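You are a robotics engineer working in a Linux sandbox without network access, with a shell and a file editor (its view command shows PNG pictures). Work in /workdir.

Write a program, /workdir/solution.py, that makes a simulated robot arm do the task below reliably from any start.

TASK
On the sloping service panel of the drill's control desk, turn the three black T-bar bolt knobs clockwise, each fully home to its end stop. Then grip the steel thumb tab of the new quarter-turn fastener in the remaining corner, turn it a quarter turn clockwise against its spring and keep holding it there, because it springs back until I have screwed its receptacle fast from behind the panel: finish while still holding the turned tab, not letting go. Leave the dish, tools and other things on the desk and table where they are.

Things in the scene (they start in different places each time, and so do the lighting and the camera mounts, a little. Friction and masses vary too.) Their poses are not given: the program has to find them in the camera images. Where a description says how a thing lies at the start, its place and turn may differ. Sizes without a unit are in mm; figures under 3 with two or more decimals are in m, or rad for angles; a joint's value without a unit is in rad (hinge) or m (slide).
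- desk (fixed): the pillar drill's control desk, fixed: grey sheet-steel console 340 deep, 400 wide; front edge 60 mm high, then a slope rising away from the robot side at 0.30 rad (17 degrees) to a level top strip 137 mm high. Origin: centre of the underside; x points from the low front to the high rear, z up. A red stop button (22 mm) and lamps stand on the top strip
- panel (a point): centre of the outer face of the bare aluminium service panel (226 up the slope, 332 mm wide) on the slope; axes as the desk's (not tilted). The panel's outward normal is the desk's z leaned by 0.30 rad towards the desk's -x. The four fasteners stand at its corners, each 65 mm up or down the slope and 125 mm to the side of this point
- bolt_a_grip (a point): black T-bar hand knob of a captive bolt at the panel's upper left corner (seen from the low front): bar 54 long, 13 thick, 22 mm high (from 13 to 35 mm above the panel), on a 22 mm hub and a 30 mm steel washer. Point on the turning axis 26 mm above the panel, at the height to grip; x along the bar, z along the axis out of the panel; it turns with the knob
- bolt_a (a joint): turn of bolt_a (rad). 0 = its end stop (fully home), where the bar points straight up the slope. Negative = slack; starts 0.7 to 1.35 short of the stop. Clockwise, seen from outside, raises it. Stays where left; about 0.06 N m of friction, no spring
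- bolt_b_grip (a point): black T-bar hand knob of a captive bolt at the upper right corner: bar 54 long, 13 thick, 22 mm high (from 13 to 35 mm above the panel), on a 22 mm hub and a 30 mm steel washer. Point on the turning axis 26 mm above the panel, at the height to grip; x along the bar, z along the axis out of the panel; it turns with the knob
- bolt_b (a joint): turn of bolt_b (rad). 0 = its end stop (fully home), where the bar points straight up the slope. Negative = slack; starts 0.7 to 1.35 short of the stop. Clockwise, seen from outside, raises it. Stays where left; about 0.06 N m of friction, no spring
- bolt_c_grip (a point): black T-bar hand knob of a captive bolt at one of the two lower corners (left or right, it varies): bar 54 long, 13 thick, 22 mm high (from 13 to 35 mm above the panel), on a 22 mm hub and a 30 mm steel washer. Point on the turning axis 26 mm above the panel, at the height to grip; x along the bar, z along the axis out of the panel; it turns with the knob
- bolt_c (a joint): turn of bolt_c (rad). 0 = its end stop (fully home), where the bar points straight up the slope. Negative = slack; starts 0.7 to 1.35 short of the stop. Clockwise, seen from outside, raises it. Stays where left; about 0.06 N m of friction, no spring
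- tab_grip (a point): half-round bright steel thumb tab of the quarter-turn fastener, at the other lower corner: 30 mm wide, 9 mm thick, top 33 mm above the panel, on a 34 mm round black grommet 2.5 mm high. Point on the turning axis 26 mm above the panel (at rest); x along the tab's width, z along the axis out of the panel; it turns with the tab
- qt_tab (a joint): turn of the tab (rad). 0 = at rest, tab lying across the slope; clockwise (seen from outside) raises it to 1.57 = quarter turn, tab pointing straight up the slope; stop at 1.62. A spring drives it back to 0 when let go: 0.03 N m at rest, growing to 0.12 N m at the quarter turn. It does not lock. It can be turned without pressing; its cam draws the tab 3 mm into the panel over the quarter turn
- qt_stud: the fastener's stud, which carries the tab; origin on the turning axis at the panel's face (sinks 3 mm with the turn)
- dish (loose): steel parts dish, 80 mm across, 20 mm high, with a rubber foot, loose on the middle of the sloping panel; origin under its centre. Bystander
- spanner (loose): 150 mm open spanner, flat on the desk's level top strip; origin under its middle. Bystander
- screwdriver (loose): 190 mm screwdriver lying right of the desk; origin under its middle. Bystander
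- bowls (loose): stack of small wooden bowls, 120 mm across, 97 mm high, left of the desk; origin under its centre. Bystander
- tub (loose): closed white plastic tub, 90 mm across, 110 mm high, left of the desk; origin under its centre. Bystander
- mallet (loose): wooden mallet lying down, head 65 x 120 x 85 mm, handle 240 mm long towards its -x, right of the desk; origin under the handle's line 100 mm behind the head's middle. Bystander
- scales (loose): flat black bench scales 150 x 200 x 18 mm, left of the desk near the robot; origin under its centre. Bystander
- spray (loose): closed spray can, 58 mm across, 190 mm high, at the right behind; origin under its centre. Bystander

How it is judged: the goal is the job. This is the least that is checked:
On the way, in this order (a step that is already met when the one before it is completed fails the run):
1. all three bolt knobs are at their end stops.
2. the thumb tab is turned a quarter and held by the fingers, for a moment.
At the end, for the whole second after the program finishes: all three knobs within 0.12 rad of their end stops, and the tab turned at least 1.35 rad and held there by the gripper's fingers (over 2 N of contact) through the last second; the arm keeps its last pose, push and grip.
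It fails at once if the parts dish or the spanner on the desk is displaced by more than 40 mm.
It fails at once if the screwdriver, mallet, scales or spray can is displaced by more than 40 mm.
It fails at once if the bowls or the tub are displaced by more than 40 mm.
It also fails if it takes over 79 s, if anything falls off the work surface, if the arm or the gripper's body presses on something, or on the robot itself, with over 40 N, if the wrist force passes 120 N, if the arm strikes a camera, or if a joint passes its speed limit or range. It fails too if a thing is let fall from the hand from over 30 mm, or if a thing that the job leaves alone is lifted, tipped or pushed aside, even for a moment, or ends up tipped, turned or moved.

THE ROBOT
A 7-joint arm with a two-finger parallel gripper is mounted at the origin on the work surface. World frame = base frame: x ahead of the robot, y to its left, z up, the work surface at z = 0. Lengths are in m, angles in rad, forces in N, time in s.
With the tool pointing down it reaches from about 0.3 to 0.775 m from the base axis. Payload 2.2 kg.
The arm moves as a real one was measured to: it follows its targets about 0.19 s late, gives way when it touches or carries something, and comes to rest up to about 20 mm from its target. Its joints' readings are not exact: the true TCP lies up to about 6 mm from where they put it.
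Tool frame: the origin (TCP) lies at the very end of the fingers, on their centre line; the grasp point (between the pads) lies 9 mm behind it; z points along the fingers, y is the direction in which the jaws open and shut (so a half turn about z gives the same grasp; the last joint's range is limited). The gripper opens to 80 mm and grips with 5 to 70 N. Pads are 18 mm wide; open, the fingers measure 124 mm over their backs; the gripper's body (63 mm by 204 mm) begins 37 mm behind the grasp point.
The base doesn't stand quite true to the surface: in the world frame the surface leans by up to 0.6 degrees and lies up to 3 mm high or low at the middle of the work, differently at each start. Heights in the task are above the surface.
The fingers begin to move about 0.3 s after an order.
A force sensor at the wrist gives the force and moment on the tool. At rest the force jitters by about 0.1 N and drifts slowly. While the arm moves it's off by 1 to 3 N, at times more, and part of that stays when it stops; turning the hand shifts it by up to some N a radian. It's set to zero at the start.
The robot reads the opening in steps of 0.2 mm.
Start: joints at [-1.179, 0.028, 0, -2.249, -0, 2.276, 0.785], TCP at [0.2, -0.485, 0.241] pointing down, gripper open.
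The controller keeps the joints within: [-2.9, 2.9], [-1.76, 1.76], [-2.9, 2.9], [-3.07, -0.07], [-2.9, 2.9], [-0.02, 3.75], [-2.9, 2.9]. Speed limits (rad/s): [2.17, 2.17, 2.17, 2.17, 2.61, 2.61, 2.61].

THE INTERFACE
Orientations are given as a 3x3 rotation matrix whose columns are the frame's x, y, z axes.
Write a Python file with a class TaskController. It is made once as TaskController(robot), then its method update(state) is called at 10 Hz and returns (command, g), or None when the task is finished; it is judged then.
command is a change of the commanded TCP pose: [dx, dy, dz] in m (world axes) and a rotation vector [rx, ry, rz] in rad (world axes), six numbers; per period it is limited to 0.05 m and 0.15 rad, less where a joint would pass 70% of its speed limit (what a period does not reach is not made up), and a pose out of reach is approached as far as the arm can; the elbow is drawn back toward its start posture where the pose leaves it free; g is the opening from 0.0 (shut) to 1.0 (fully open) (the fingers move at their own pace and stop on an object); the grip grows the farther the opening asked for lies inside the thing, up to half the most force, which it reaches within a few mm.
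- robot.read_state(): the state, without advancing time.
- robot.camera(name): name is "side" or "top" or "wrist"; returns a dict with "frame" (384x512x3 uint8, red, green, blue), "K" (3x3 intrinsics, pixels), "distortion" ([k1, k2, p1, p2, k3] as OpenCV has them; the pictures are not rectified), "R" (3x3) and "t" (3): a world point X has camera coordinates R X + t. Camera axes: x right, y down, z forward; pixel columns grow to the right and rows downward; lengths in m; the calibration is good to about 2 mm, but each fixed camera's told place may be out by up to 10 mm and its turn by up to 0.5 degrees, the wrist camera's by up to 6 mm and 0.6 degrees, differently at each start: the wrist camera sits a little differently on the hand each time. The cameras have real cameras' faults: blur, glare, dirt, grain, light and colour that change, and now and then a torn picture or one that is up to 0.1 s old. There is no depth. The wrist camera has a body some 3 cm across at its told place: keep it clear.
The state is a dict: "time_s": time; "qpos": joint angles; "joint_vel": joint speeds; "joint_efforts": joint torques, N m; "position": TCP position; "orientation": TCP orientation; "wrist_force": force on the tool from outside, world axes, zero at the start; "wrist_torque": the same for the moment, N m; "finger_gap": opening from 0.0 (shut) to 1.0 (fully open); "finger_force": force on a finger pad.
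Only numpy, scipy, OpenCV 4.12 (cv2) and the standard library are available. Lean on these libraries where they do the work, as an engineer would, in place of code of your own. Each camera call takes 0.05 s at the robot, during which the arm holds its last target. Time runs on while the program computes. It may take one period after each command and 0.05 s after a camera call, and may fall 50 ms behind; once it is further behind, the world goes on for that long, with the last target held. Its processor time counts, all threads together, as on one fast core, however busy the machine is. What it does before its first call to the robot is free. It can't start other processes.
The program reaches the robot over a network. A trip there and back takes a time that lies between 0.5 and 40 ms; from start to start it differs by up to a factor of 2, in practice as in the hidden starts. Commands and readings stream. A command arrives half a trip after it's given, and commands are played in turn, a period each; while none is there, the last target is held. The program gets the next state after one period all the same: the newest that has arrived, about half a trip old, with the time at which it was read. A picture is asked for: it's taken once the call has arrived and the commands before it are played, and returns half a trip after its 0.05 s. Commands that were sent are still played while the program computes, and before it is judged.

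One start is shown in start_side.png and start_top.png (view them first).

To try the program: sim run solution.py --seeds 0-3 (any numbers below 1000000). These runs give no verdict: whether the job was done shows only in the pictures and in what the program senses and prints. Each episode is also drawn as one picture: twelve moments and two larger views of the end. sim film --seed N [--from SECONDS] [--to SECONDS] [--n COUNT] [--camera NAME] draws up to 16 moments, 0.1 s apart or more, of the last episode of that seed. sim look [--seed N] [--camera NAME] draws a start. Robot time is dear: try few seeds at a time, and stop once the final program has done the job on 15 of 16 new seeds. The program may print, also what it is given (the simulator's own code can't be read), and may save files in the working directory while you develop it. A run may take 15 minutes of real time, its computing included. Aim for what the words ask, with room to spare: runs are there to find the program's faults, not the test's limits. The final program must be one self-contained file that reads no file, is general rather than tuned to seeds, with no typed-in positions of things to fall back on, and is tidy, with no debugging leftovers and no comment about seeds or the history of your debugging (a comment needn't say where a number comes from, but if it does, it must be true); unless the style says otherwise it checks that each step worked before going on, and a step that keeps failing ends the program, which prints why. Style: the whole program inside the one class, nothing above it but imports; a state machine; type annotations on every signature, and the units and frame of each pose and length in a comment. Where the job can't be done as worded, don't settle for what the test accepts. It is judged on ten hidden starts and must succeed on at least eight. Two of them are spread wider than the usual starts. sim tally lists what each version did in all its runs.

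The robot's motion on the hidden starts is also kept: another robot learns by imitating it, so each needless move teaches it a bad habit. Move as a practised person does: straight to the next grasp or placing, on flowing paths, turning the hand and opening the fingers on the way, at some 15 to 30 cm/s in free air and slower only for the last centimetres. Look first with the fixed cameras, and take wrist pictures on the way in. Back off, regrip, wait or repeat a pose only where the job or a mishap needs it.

View /workdir/start_side.png

View /workdir/start_top.png

```bash
cd /workdir; ls -la; sim --help; sim run --help; sim look --help; sim film --help; python3 -V; nproc; pip list 2>/dev/null
```

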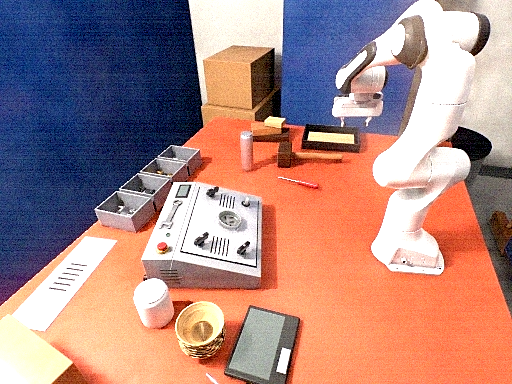

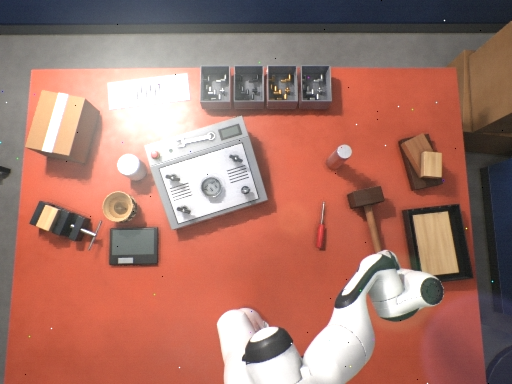

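```text
total 652
drwxr-xr-x  3 agent agent   4096 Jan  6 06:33 .
drwxr-xr-x 23 root  root    4096 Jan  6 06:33 ..
drwxr-xr-x  2 agent agent   4096 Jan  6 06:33 pics
-rw-r--r--  1 agent agent 395860 Jan  1  1970 start_side.png
-rw-r--r--  1 agent agent 257932 Jan  1  1970 start_top.png
usage: sim [-h] {run,look,film,tally} ...

positional arguments:
  {run,look,film,tally}

options:
  -h, --help            show this help message and exit
usage: sim run [-h] [--seeds SEEDS] [--film] program

positional arguments:
  program

options:
  -h, --help     show this help message and exit
  --seeds SEEDS
  --film
usage: sim look [-h] [--seed SEED] [--camera CAMERA]

options:
  -h, --help       show this help message and exit
  --seed SEED
  --camera CAMERA
usage: sim film [-h] [--seed SEED] [--from START] [--to STOP] [--n N]
                [--camera CAMERA]

options:
  -h, --help       show this help message and exit
  --seed SEED
  --from START
  --to STOP
  --n N
  --camera CAMERA
Python 3.13.15
4
```

```bash
cd /workdir; mkdir -p dev data; cat > dev/dump.py <<'E'
import numpy as np, pickle, time, os
class TaskController:
    def __init__(s, robot):
        s.r=robot
    def update(s, st):
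        d={n:s.r.camera(n) for n in ('top','side','wrist')}
        d['st']=st
        np.set_printoptions(precision=4,suppress=True)
        for n in ('top','side','wrist'):
            c=d[n]; print(n,c['K'].ravel(),c['distortion'],'\n',c['R'],-c['R'].T@c['t'], c.keys())
        print(st)
        pickle.dump(d,open('/workdir/data/d%d.pkl'%time.time_ns(),'wb'))
        return None
E
time sim run dev/dump.py --seeds 0-1; ls data pics; python3 -c "
import cv2,scipy,numpy;print(cv2.__version__,scipy.__version__,numpy.__version__)"; python3 -c "import matplotlib"; for s in 2 3; do sim look --seed $s; done
```

```text
seed 0: ran (1.57 s)
  peaks (forces smoothed over 0.04 s; joint_speed as a share of its limit): {'wrist_N': 0.08, 'joint_speed': 0.0}
  printed:
    top [344.504   0.    251.3     0.    344.448 195.58    0.      0.      1.   ] [-0.0498  0.0519 -0.0003  0.0008 -0.0152] 
     [[-0.0102 -0.9999 -0.0044]
     [-0.992   0.0106 -0.1258]
     [ 0.1259  0.0031 -0.992 ]] [ 0.3411 -0.0468  1.3958] dict_keys(['frame', 'K', 'distortion', 'R', 't'])
    side [317.84   0.   258.06   0.   317.84 197.66   0.     0.     1.  ] [0.0292 0.     0.     0.     0.    ] 
     [[-0.9416 -0.3362  0.0166]
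     [-0.2047  0.5328 -0.8211]
     [ 0.2672 -0.7766 -0.5705]] [0.188  0.8741 0.7756] dict_keys(['frame', 'K', 'distortion', 'R', 't'])
    wrist [310.856   0.    251.748   0.    310.816 195.22    0.      0.      1.   ] [-0.0498  0.0519 -0.0003  0.0008 -0.0152] 
     [[-0.9239 -0.3826  0.0004]
     [-0.3596  0.8687  0.3406]
     [-0.1306  0.3145 -0.9402]] [ 0.2232 -0.5544  0.3315] dict_keys(['frame', 'K', 'distortion', 'R', 't'])
    {'time_s': 0.0, 'qpos': array([-1.1791,  0.034 ,  0.0001, -2.2479, -0.    ,  2.2763,  0.7854]), 'joint_vel': array([-0.0011, -0.001 , -0.0008, -0.0011,  0.0002,  0.0021,  0.0007]), 'joint_efforts': array([ -0.0785, -30.0894,  -0.0103,  21.4343,   0.475 ,   2.4617,
            -0.0374]), 'position': array([ 0.2004, -0.485 ,  0.2382]), 'orientation': array([[ 0.3818, -0.9242, -0.0022],
           [-0.9242, -0.3819,  0.0053],
           [-0.0057,  0.    , -1.    ]]), 'wrist_force': array([0., 0., 0.]), 'wrist_torque': array([-0.0026, -0.0017, -0.0039]), 'finger_force': 0.0, 'finger_gap': 0.9987577639751553}
seed 1: ran (1.57 s)
  peaks (forces smoothed over 0.04 s; joint_speed as a share of its limit): {'wrist_N': 0.05, 'joint_speed': 0.0}
  printed:
    top [344.504   0.    251.3     0.    344.448 195.58    0.      0.      1.   ] [-0.0498  0.0519 -0.0003  0.0008 -0.0152] 
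     [[-0.0199 -0.9998 -0.0059]
     [-0.9918  0.0205 -0.126 ]
     [ 0.1261  0.0033 -0.992 ]] [ 0.3301 -0.0262  1.4124] dict_keys(['frame', 'K', 'distortion', 'R', 't'])
    side [317.84   0.   258.06   0.   317.84 197.66   0.     0.     1.  ] [0.0292 0.     0.     0.     0.    ] 
     [[-0.9512 -0.3085 -0.0083]
     [-0.17    0.5465 -0.82  ]
     [ 0.2575 -0.7786 -0.5723]] [0.194  0.8928 0.7846] dict_keys(['frame', 'K', 'distortion', 'R', 't'])
    wrist [310.856   0.    251.748   0.    310.816 195.22    0.      0.      1.   ] [-0.0498  0.0519 -0.0003  0.0008 -0.0152] 
     [[-0.9239 -0.3826  0.0004]
     [-0.3596  0.8687  0.3406]
     [-0.1306  0.3145 -0.9402]] [ 0.2232 -0.5544  0.3315] dict_keys(['frame', 'K', 'distortion', 'R', 't'])
    {'time_s': 0.0, 'qpos': array([-1.1791,  0.034 ,  0.0001, -2.248 , -0.    ,  2.2763,  0.7854]), 'joint_vel': array([-0.0009,  0.    ,  0.0014,  0.001 ,  0.0007,  0.0011,  0.0005]), 'joint_efforts': array([  0.2172, -30.1227,   0.283 ,  21.4328,   0.4901,   2.4649,
            -0.0377]), 'position': array([ 0.2004, -0.485 ,  0.2382]), 'orientation': array([[ 0.3819, -0.9242, -0.0022],
           [-0.9242, -0.3819,  0.0053],
           [-0.0057,  0.    , -1.    ]]), 'wrist_force': array([0., 0., 0.]), 'wrist_torque': array([ 0.0038, -0.0087,  0.0026]), 'finger_force': 0.0, 'finger_gap': 0.9987577639751553}
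2 run
data:
d1799217245587431365.pkl
d1799217245839629120.pkl

pics:
4.12.0 1.16.1 2.3.5
picture: /workdir/pics/look_1.png
picture: /workdir/pics/look_2.png

real	0m7.719s
user	0m0.045s
sys	0m0.001s
Traceback (most recent call last):
  File "<string>", line 1, in <module>
    import matplotlib
ModuleNotFoundError: No module named 'matplotlib'
```

```bash
cd /workdir; sed -i 's/^            c=d\[n\]; print.*/            pass/; s/^        print(st)//' dev/dump.py; sim run dev/dump.py --seeds 2-15 | tail -3; cd data; i=0; for f in $(ls d1*.pkl); do mv $f s$i.pkl; i=$((i+1)); done; ls; cd ..; cat > dev/mont.py <<'E'
import pickle,cv2,numpy as np
for n in ('top','side','wrist'):
    ims=[pickle.load(open(f'data/s{i}.pkl','rb'))[n]['frame'][:,:,::-1] for i in range(16)]
    cv2.imwrite(f'pics/m_{n}.png',np.vstack([np.hstack(ims[r*4:r*4+4]) for r in range(4)]))
E
python3 dev/mont.py
```

View /workdir/pics/m_top.png

View /workdir/pics/m_side.png

```text
seed 15: ran (1.57 s)
  peaks (forces smoothed over 0.04 s; joint_speed as a share of its limit): {'wrist_N': 0.07, 'joint_speed': 0.0}
14 run
s0.pkl
s1.pkl
s10.pkl
s11.pkl
s12.pkl
s13.pkl
s14.pkl
s15.pkl
s2.pkl
s3.pkl
s4.pkl
s5.pkl
s6.pkl
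s7.pkl
s8.pkl
s9.pkl
```

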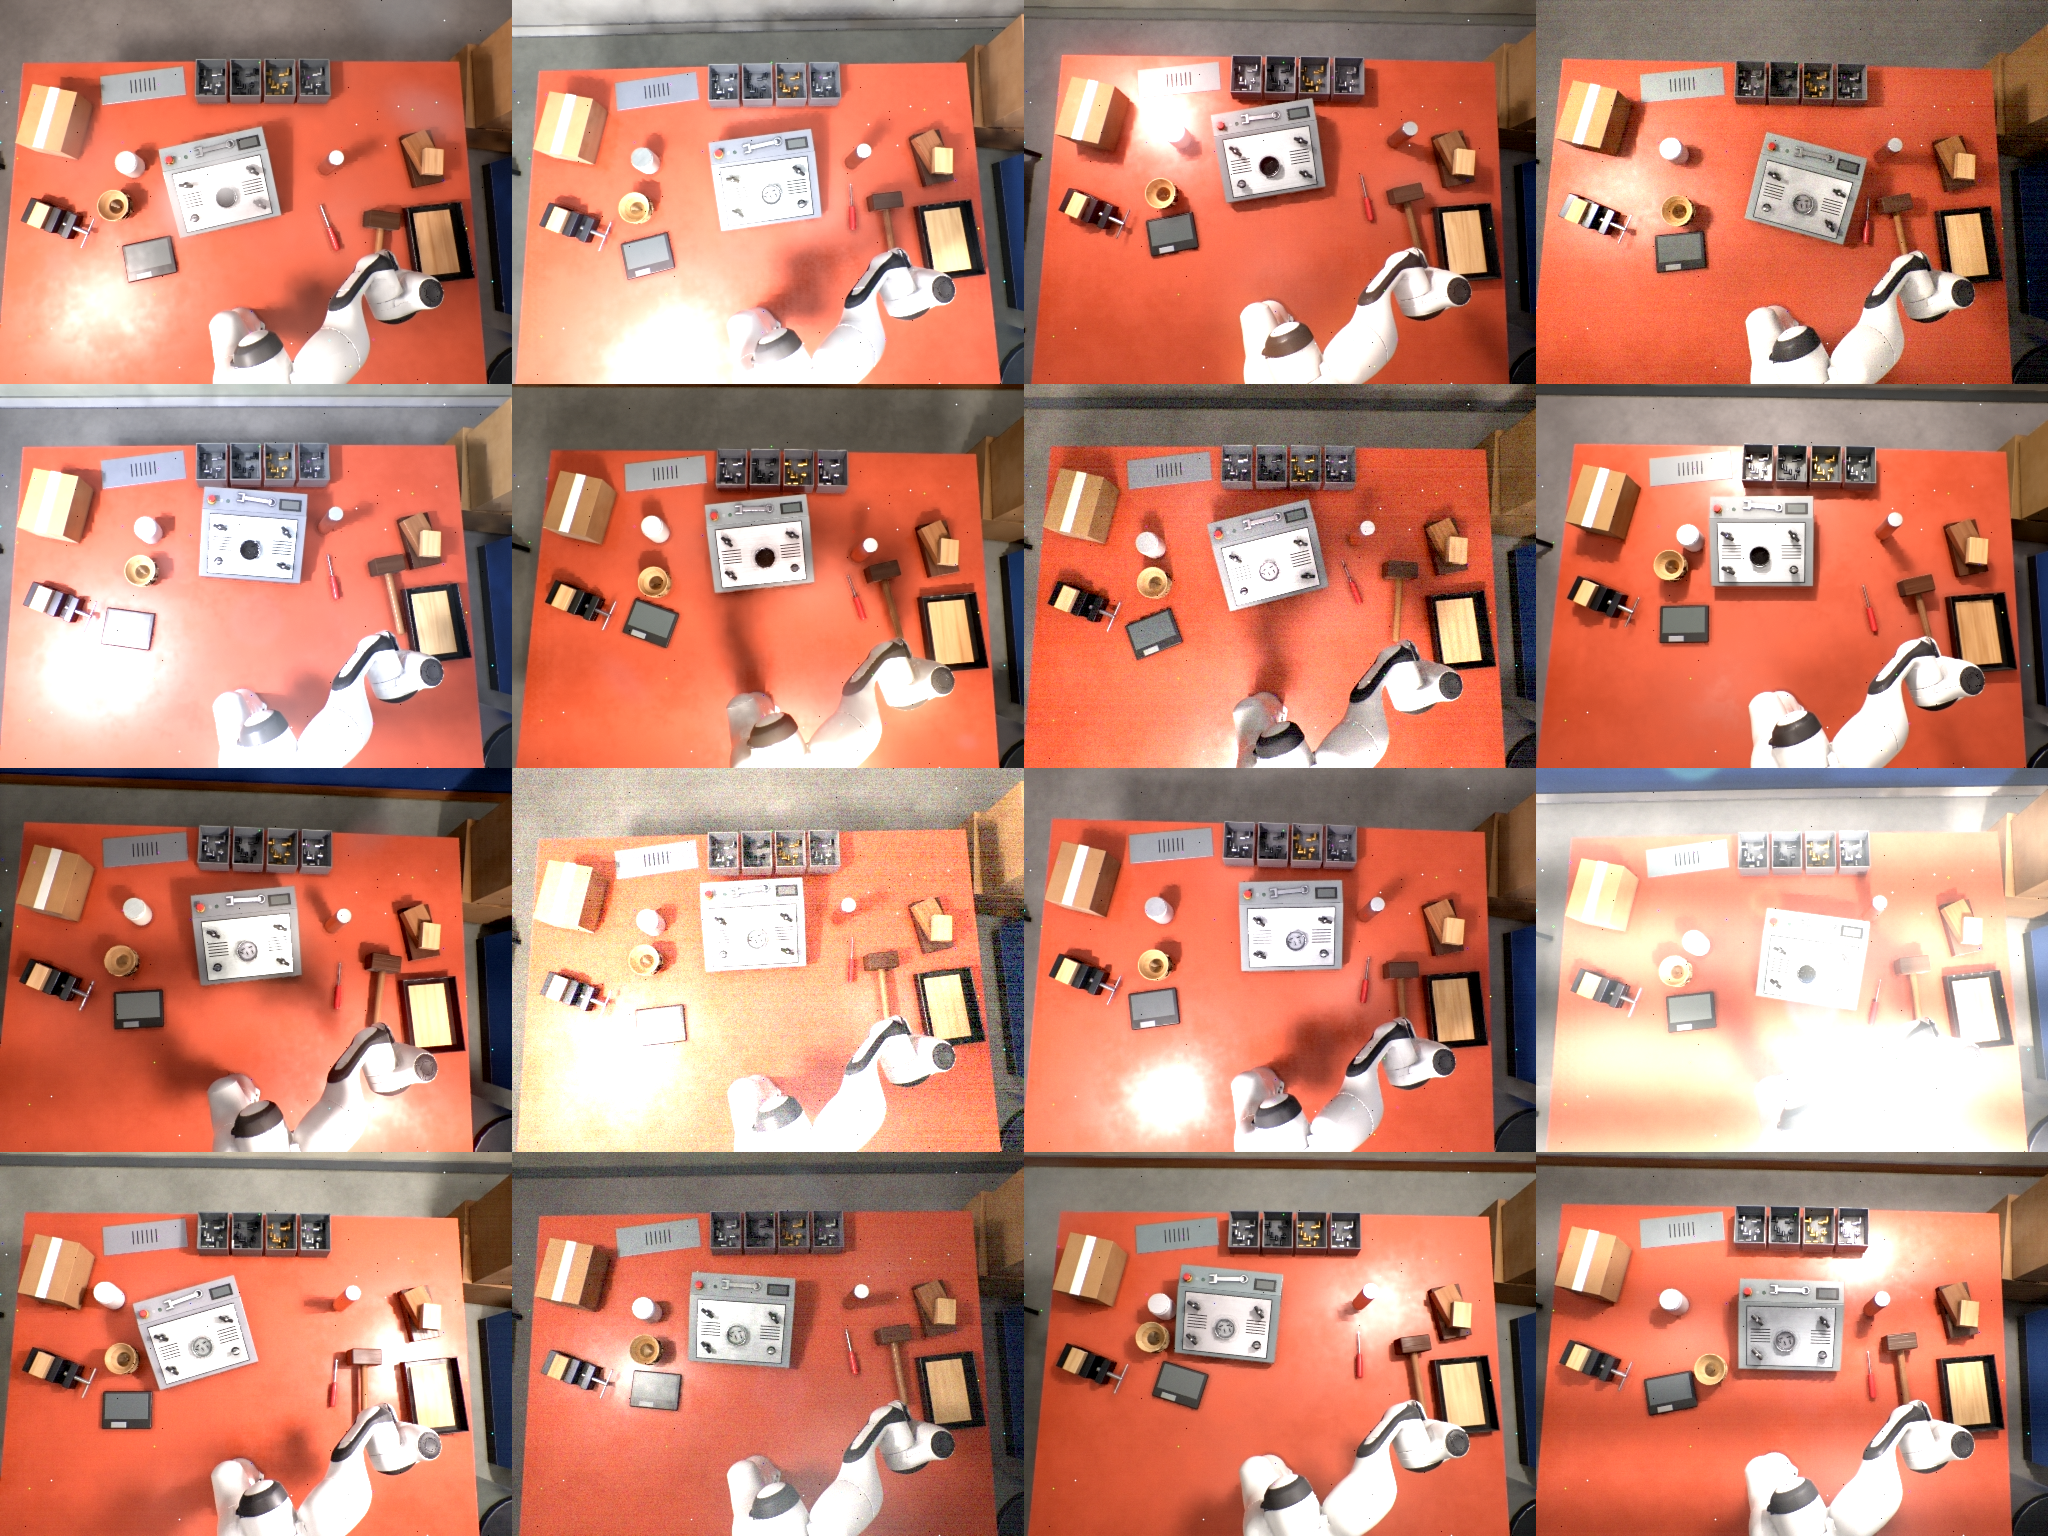

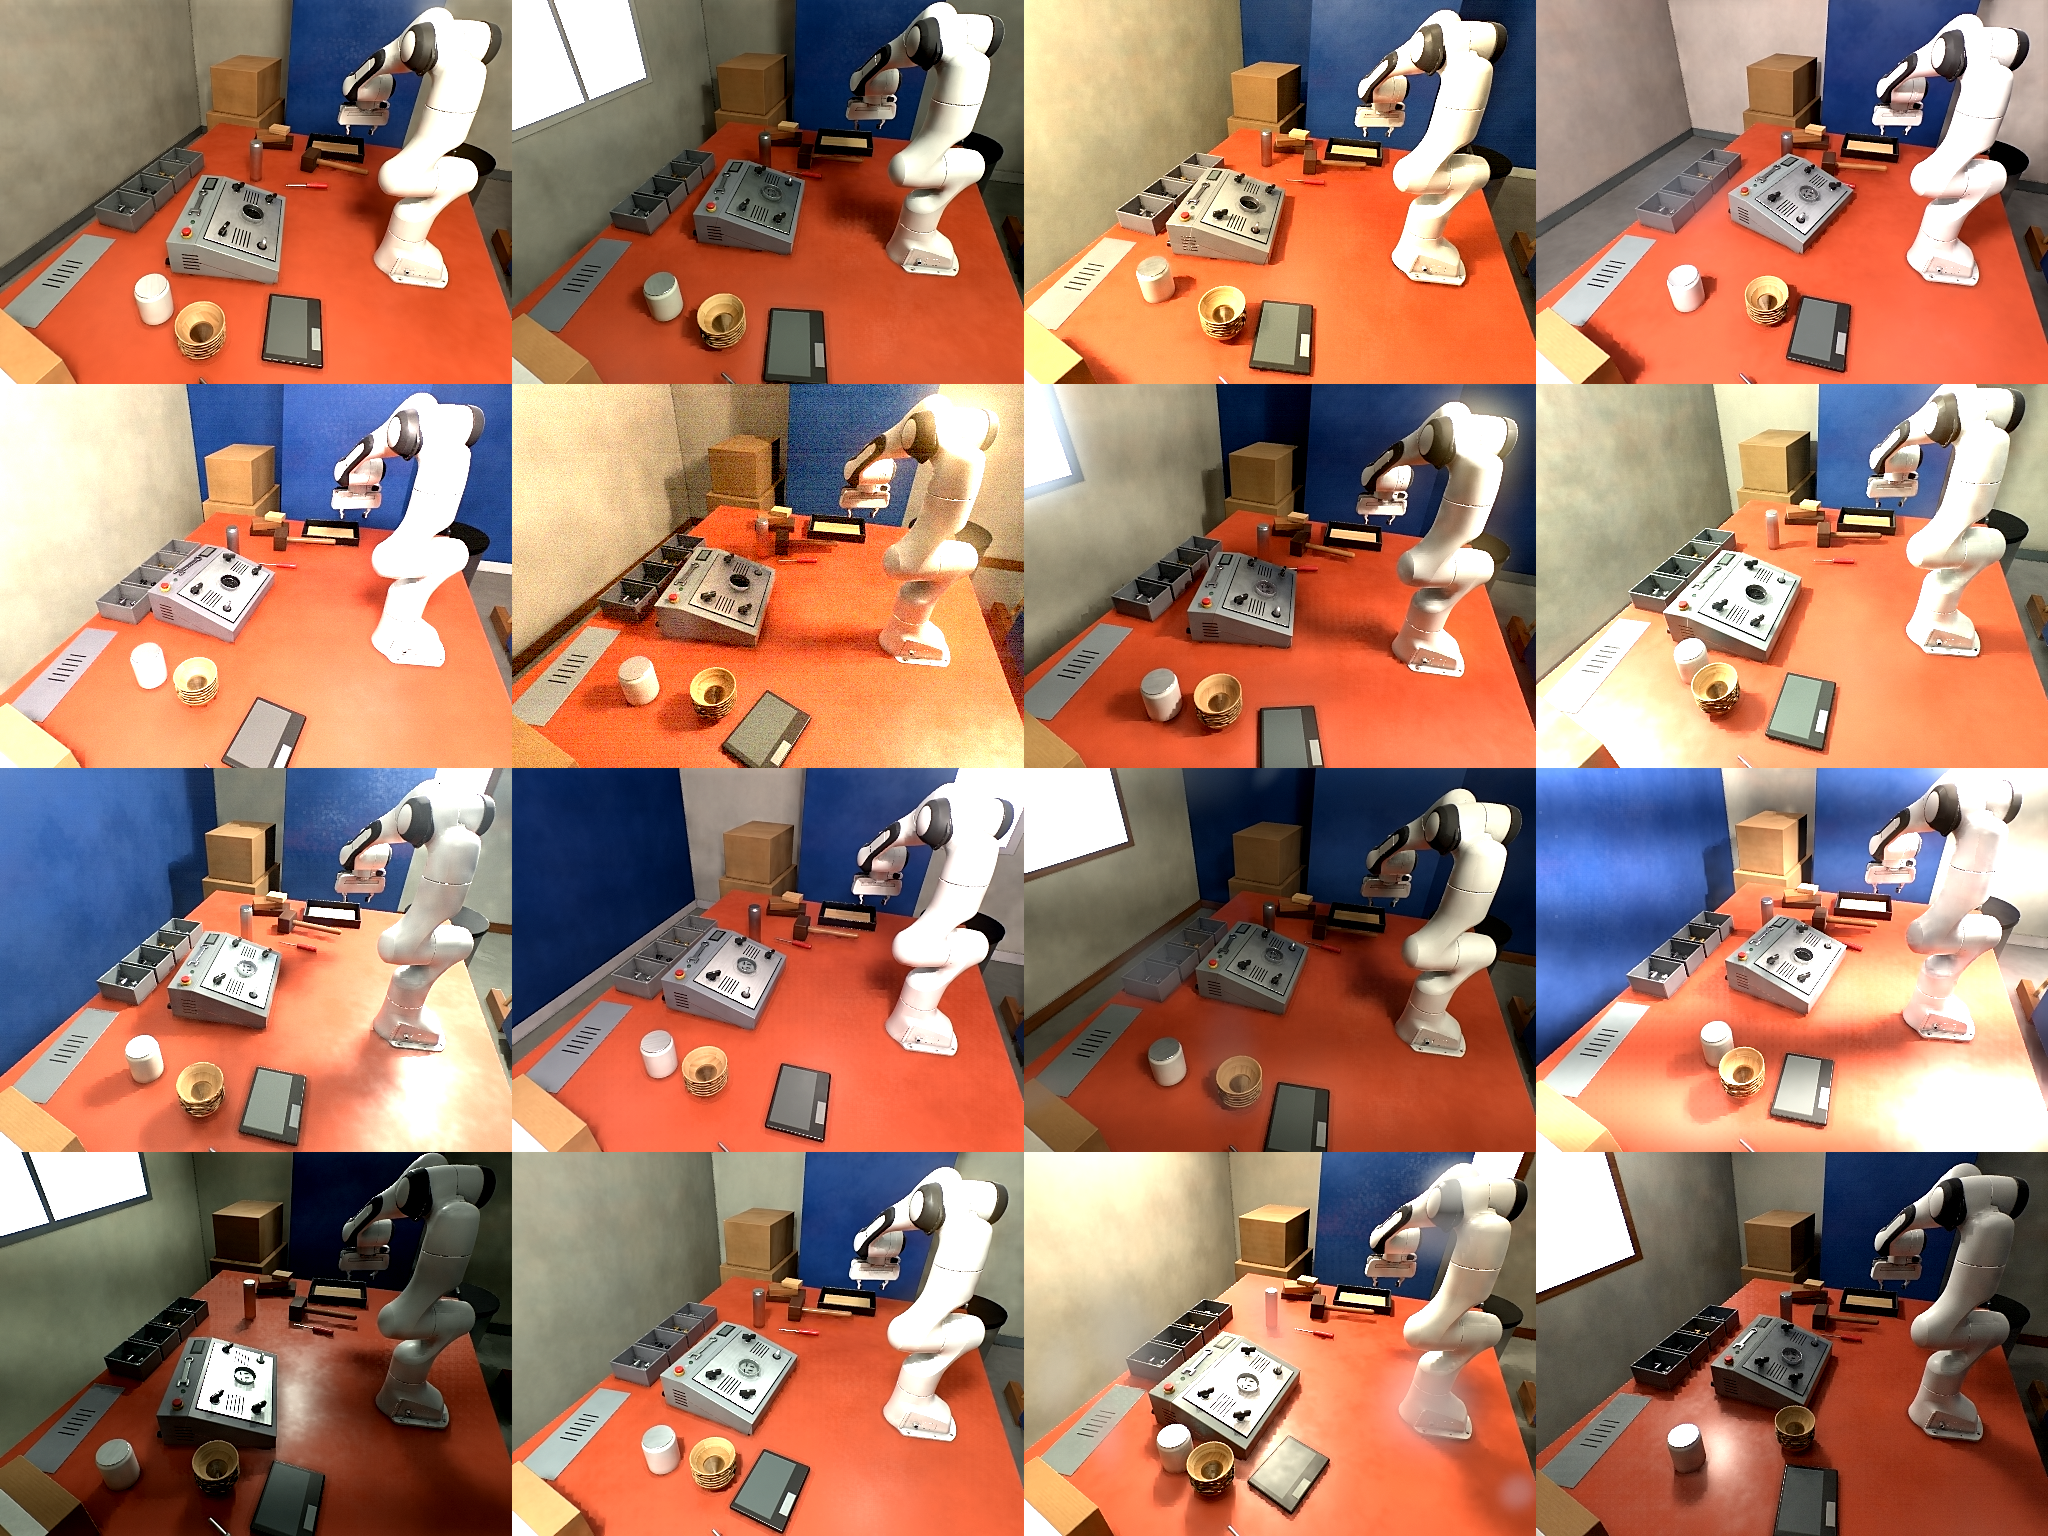

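```bash
cd /workdir; cat > dev/z.py <<'E'
import pickle,cv2,numpy as np
np.set_printoptions(precision=4,suppress=True)
d=pickle.load(open('data/s10.pkl','rb'));e=pickle.load(open('data/s13.pkl','rb'))
a=cv2.resize(d['top']['frame'][95:215,195:335,::-1],None,fx=5,fy=5,interpolation=cv2.INTER_CUBIC)
b=cv2.resize(e['side']['frame'][160:280,145:285,::-1],None,fx=5,fy=5,interpolation=cv2.INTER_CUBIC)
w=np.zeros((384,1400,3),np.uint8); w[:,:512]=d['wrist']['frame'][:,:,::-1]; w[:,512:1024]=e['wrist']['frame'][:,:,::-1]
cv2.imwrite('pics/z.png',np.vstack([np.hstack([a,b]),w]))
c=d['wrist'];R=d['st']['orientation'];p=d['st']['position']
print(R.T@c['R'].T, R.T@(-c['R'].T@c['t']-p))
E
python3 dev/z.py
```

View /workdir/pics/z.png

```text
[[ 0.0008 -0.9421 -0.3352]
 [ 1.      0.0006  0.0006]
 [-0.0004 -0.3352  0.9421]] [ 0.0724  0.0054 -0.0938]
```

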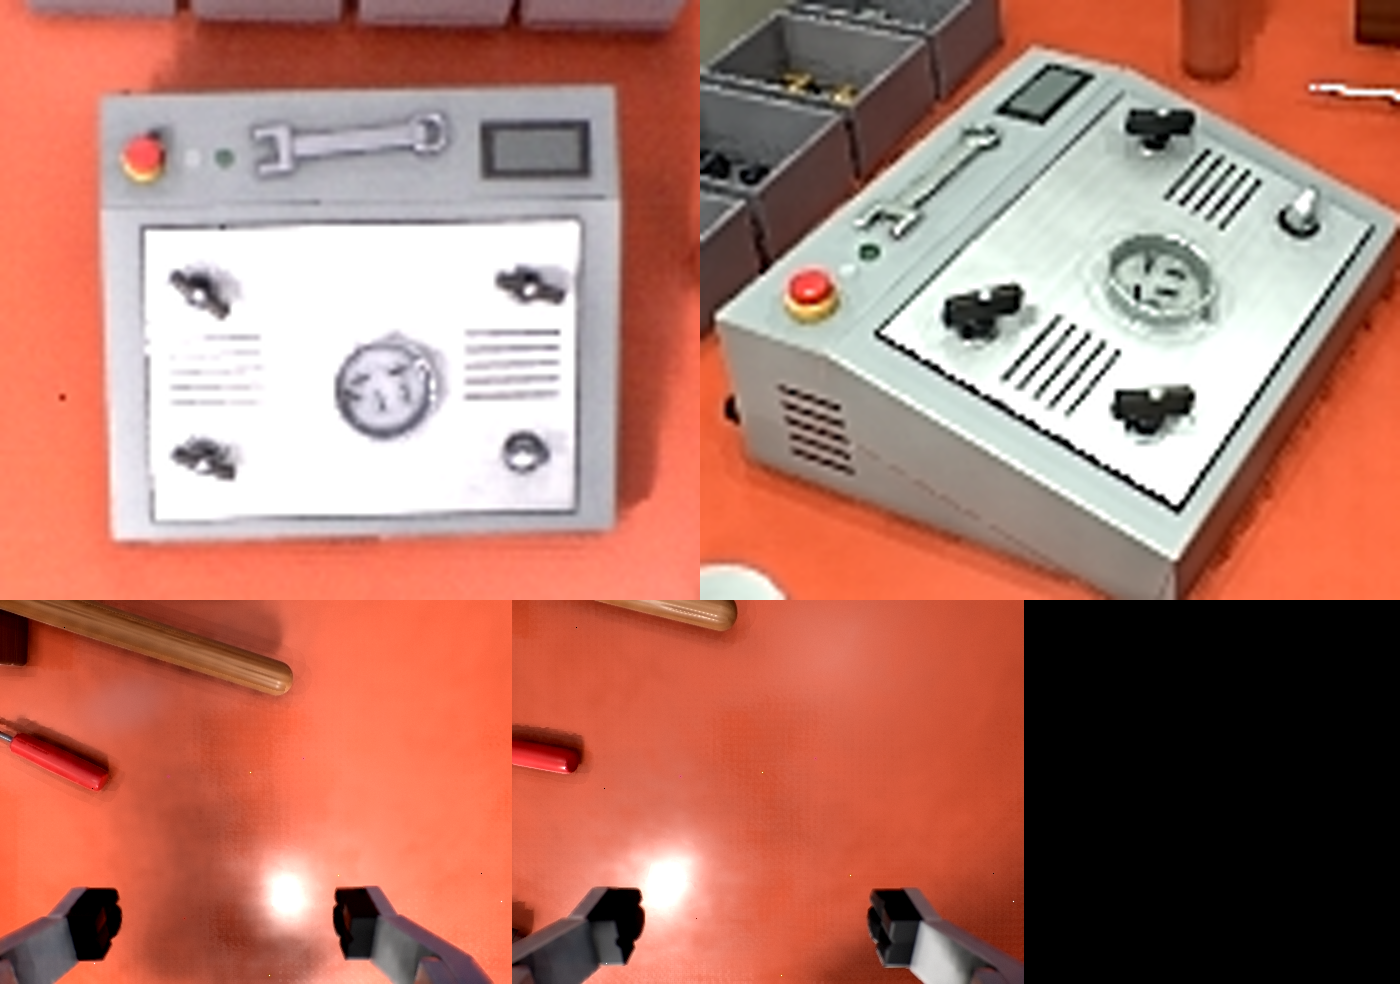

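```bash
cd /workdir; cat > dev/fx.py <<'E'
import pickle,cv2,numpy as np,time
np.set_printoptions(precision=4,suppress=True)
S=0.30
U=np.array([np.cos(S),0,np.sin(S)]);N=np.array([-np.sin(S),0,np.cos(S)]);V=np.array([0,1.,0])
P0=np.array([-0.0455,0,0.0985])+0.002*N
RP=np.c_[U,V,N]
def proj(c,X):
    Y=X@c['R'].T+c['t']; x=Y[...,:2]/np.maximum(Y[...,2:],1e-3)
    k1,k2,p1,p2,k3=c['distortion']; r=np.minimum((x*x).sum(-1,keepdims=True),2)
    return x*(1+r*(k1+r*(k2+r*k3)))*np.diag(c['K'])[:2]+c['K'][:2,2]
def rz(a): return np.array([[np.cos(a),-np.sin(a),0],[np.sin(a),np.cos(a),0],[0,0,1]])
def rect(a,b,n):
    t=np.linspace(-1,1,n)[:,None]*0.9;o=np.ones_like(t)
    return np.vstack([np.c_[t*a,o*b],np.c_[t*a,-o*b],np.c_[o*a,t*b],np.c_[-o*a,t*b]])
def samp(m,uv): return cv2.remap(m,uv.astype(np.float32),None,cv2.INTER_LINEAR,borderMode=cv2.BORDER_CONSTANT)
def maps(c):
    f=cv2.medianBlur(c['frame'],3).astype(np.float32)
    red=(f[...,0]-f[...,2])/(f[...,0]+20)
    g=cv2.GaussianBlur(c['frame'].astype(np.float32).mean(2),(0,0),0.6)
    cl=cv2.morphologyEx(g,cv2.MORPH_CLOSE,np.ones((11,11)))
    dark=(cl-g)/(cl+10)
    dark=dark-cv2.GaussianBlur(dark,(0,0),6)
    return red,dark
if __name__=='__main__':
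  out=[]
  for i in range(16):
    d=pickle.load(open(f'data/s{i}.pkl','rb'))
    ims=[]
    for n in ('top','side'):
        r,k=maps(d[n]); ims+= [np.clip(r*255,0,255)[60:300,120:360],np.clip(k*400+100,0,255)[60:300,120:360]]
    out.append(np.hstack(ims))
  cv2.imwrite('pics/z.png',np.hstack([np.vstack([out[i] for i in (0,1,5,9)]),np.vstack([out[i] for i in (10,11,12,15)])]).astype(np.uint8))
  ims=[pickle.load(open(f'data/s{i}.pkl','rb'))['wrist']['frame'][270:,20:440,::-1] for i in range(16)]
  cv2.imwrite('pics/z2.png',cv2.resize(np.vstack([np.hstack(ims[r*2:r*2+2]) for r in range(8)]),None,fx=1.7,fy=1.7))
E
python3 dev/fx.py
```

View /workdir/pics/z.png

View /workdir/pics/z2.png

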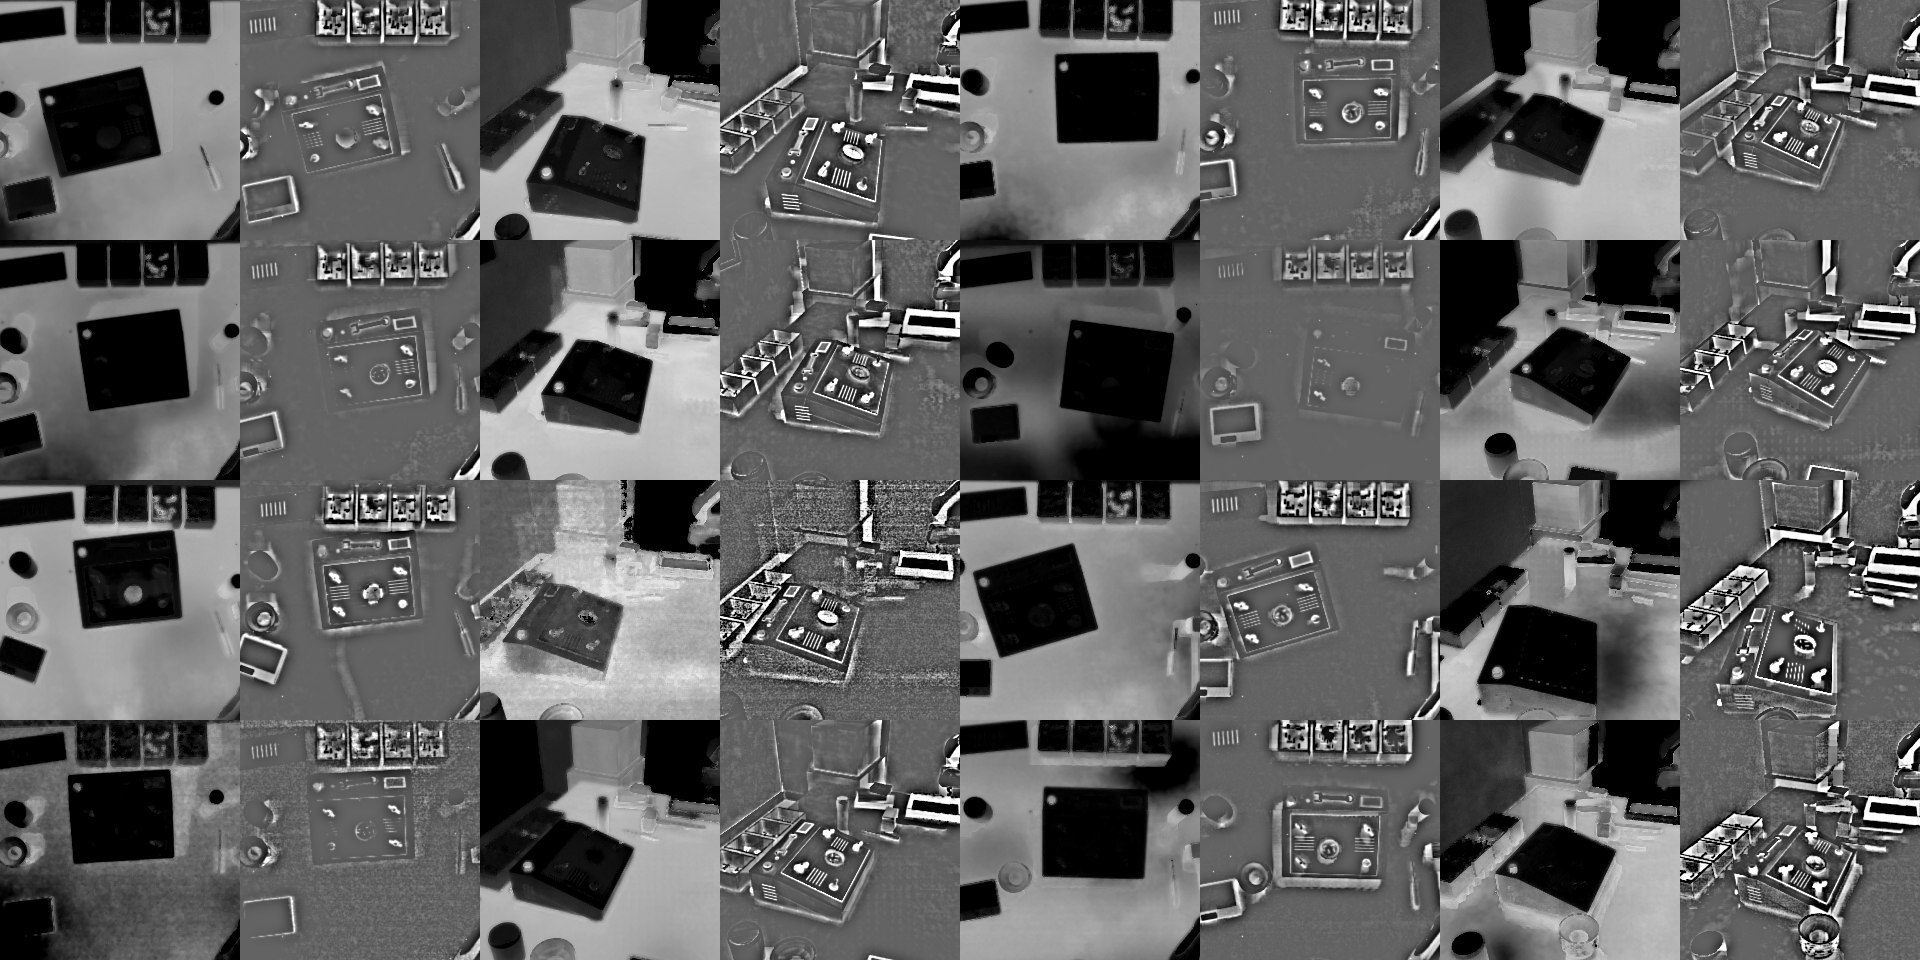

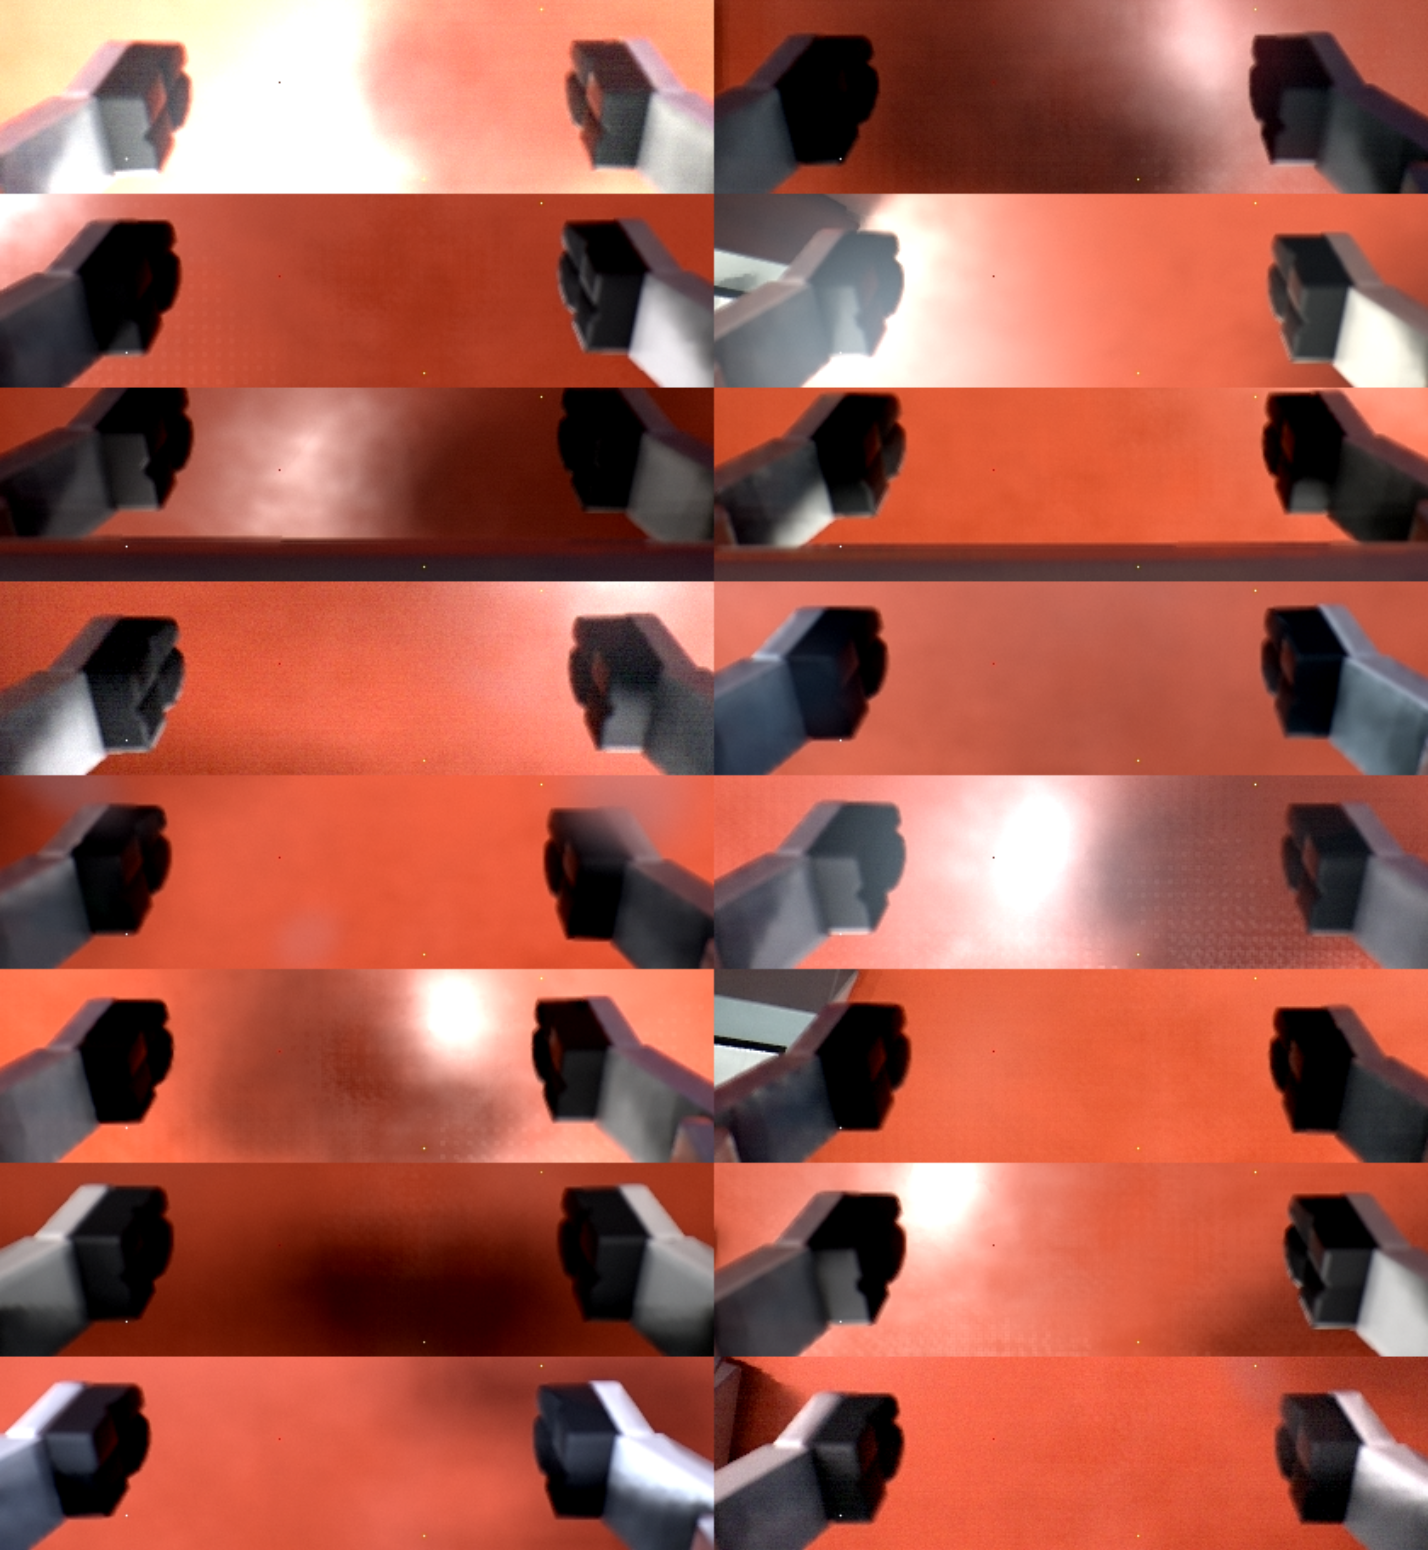

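```bash
cd /workdir; cat > dev/fx2.py <<'E'
import sys;sys.path.insert(0,'dev')
from fx import *
from scipy.optimize import minimize
def top_z(x): return np.minimum(0.06+(x+0.17)*np.tan(S),0.137)
def on_panel(uv,h=0): return P0+np.c_[uv,np.full(len(uv),h)]@RP.T
def model():
    o=rect(.17,.2,7); z=top_z(o[:,0])
    ins=np.c_[rect(.158,.188,7),z]; outs=np.c_[rect(.182,.212,7),z]
    k=np.array([[a,b] for a in(-.065,.065) for b in(-.125,.125)])
    return ins,outs,on_panel(rect(.115,.168,9)),on_panel(k,.015)
def find(d):
    ins,outs,line,kn=model()
    step=0.005
    gx=np.arange(0.05,1.15,step);gy=np.arange(-0.7,0.8,step)
    G=np.stack(np.meshgrid(gx,gy,indexing='ij'),-1)
    m=58;nx,ny=len(gx)-2*m,len(gy)-2*m
    terms=[]
    for n in('top','side'):
        c=d[n];red,dark=maps(c)
        dark=cv2.GaussianBlur(dark,(0,0),1.2)
        dark=np.clip(dark/(np.sqrt(cv2.GaussianBlur(dark**2,(0,0),20))+.005),-2,2)
        red=cv2.GaussianBlur(red,(0,0),1)
        cache={}
        def lay(z):
            k=round(z/0.01)
            if k not in cache:
                uv=proj(c,np.dstack([G,np.full(G.shape[:2],k*.01)])); cache[k]=samp(red,uv),samp(dark,uv)
            return cache[k]
        if n=='top':
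            terms+=[(p,lay(p[2])[0],-4/len(ins)) for p in ins]+[(p,lay(p[2])[0],4/len(ins)) for p in outs]
        terms+=[(p,lay(p[2])[1],1/len(line)) for p in line]+[(p,lay(p[2])[1],.5/4) for p in kn]
    P=np.array([t[0] for t in terms]);res=[]
    for a in np.arange(-.9,.91,.04):
        ij=np.rint((P@rz(a).T)[:,:2]/step).astype(int)+m
        acc=np.zeros((nx,ny),np.float32)
        for (i,j),(_,L,w) in zip(ij,terms): acc=cv2.scaleAdd(L[i:i+nx,j:j+ny],w,acc)
        i,j=np.unravel_index(acc.argmax(),acc.shape); res.append((acc.max(),gx[i+m],gy[j+m],a))
    res=np.array(res); b=res[res[:,0].argmax()]
    far=res[(abs(res[:,3]-b[3])>.2)]
    return b,far[:,0].max()
if __name__=='__main__':
  out=[];poses=[]
  for i in range(16):
    d=pickle.load(open(f'data/s{i}.pkl','rb'));t=time.process_time()
    b,f=find(d);print(i,b,f,time.process_time()-t);poses.append(b[1:])
    ims=[]
    for n in('top','side'):
        im=cv2.resize(d[n]['frame'][:,:,::-1],None,fx=2,fy=2)
        X=np.vstack(model()[2:])@rz(b[3]).T+[b[1],b[2],0];uv=proj(d[n],X)*2+.5
        for u in uv: cv2.circle(im,tuple(np.rint(u).astype(int)),1,(0,255,0),-1)
        cu=uv.mean(0).astype(int);ims.append(im[cu[1]-100:cu[1]+100,cu[0]-110:cu[0]+110])
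    out.append(np.hstack(ims))
  np.save('data/poses.npy',poses)
  cv2.imwrite('pics/z.png',np.vstack([np.hstack(out[r*4:r*4+4]) for r in range(4)]))
E
python3 dev/fx2.py
```

View /workdir/pics/z.png

```text
0 [4.3489 0.555  0.075  0.22  ] 1.8808135986328125 0.31580712200000005
1 [ 4.5335  0.56   -0.03    0.14  ] 1.889574408531189 0.2715594050000001
2 [4.5056 0.66   0.015  0.18  ] 1.9719080924987793 0.2644278739999999
3 [ 4.2777  0.54   -0.105  -0.26  ] 1.9641785621643066 0.27549518299999987
4 [ 4.7427  0.67   -0.045  -0.1   ] 2.047771453857422 0.2849291199999997
5 [ 4.2955  0.65   -0.005   0.1   ] 1.7365167140960693 0.2922440449999999
6 [ 4.9671  0.605  -0.015   0.26  ] 2.0954201221466064 0.2812999230000002
7 [4.5025 0.65   0.09   0.02  ] 1.71316659450531 0.292962057
8 [ 4.6956  0.61   -0.03    0.14  ] 2.196972608566284 0.28566177999999987
9 [2.5516 0.665  0.     0.06  ] 1.5332695245742798 0.30883940700000023
10 [ 4.3187  0.63   -0.095   0.02  ] 1.9249178171157837 0.31456320800000004
11 [ 1.7946  0.525  -0.11   -0.14  ] 1.352878212928772 0.3266255610000002
12 [5.3733 0.56   0.18   0.3   ] 2.353797674179077 0.28010150099999986
13 [ 4.0932  0.61    0.06   -0.06  ] 1.8630766868591309 0.29727470300000025
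14 [ 4.1783  0.62    0.175  -0.1   ] 1.963962197303772 0.2944879379999996
15 [ 3.9029  0.575  -0.045   0.02  ] 2.094404697418213 0.29766633300000045
```

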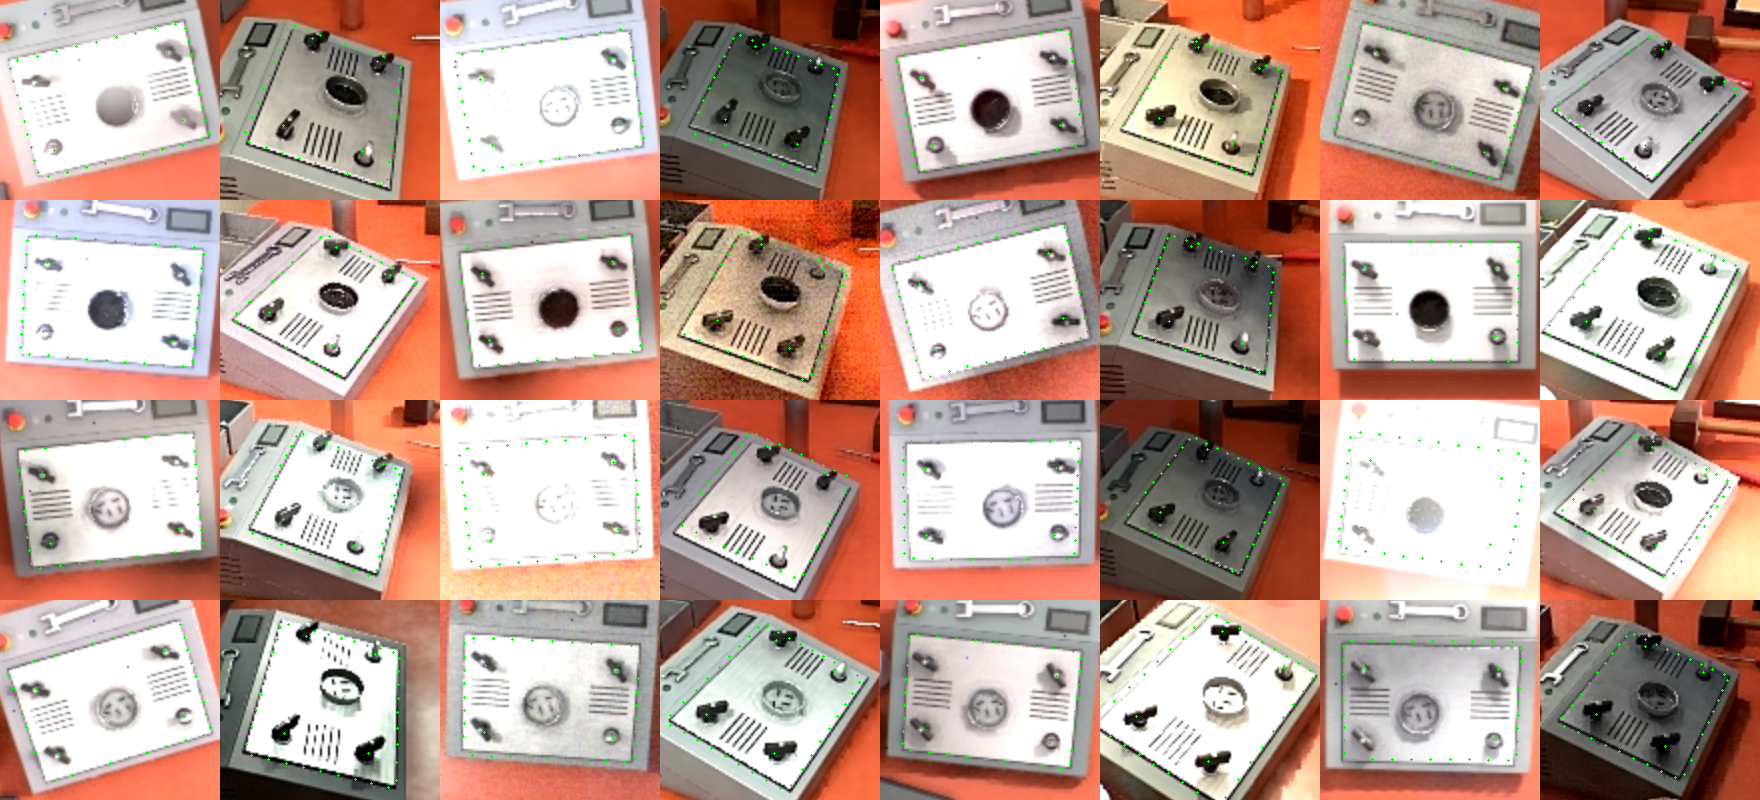

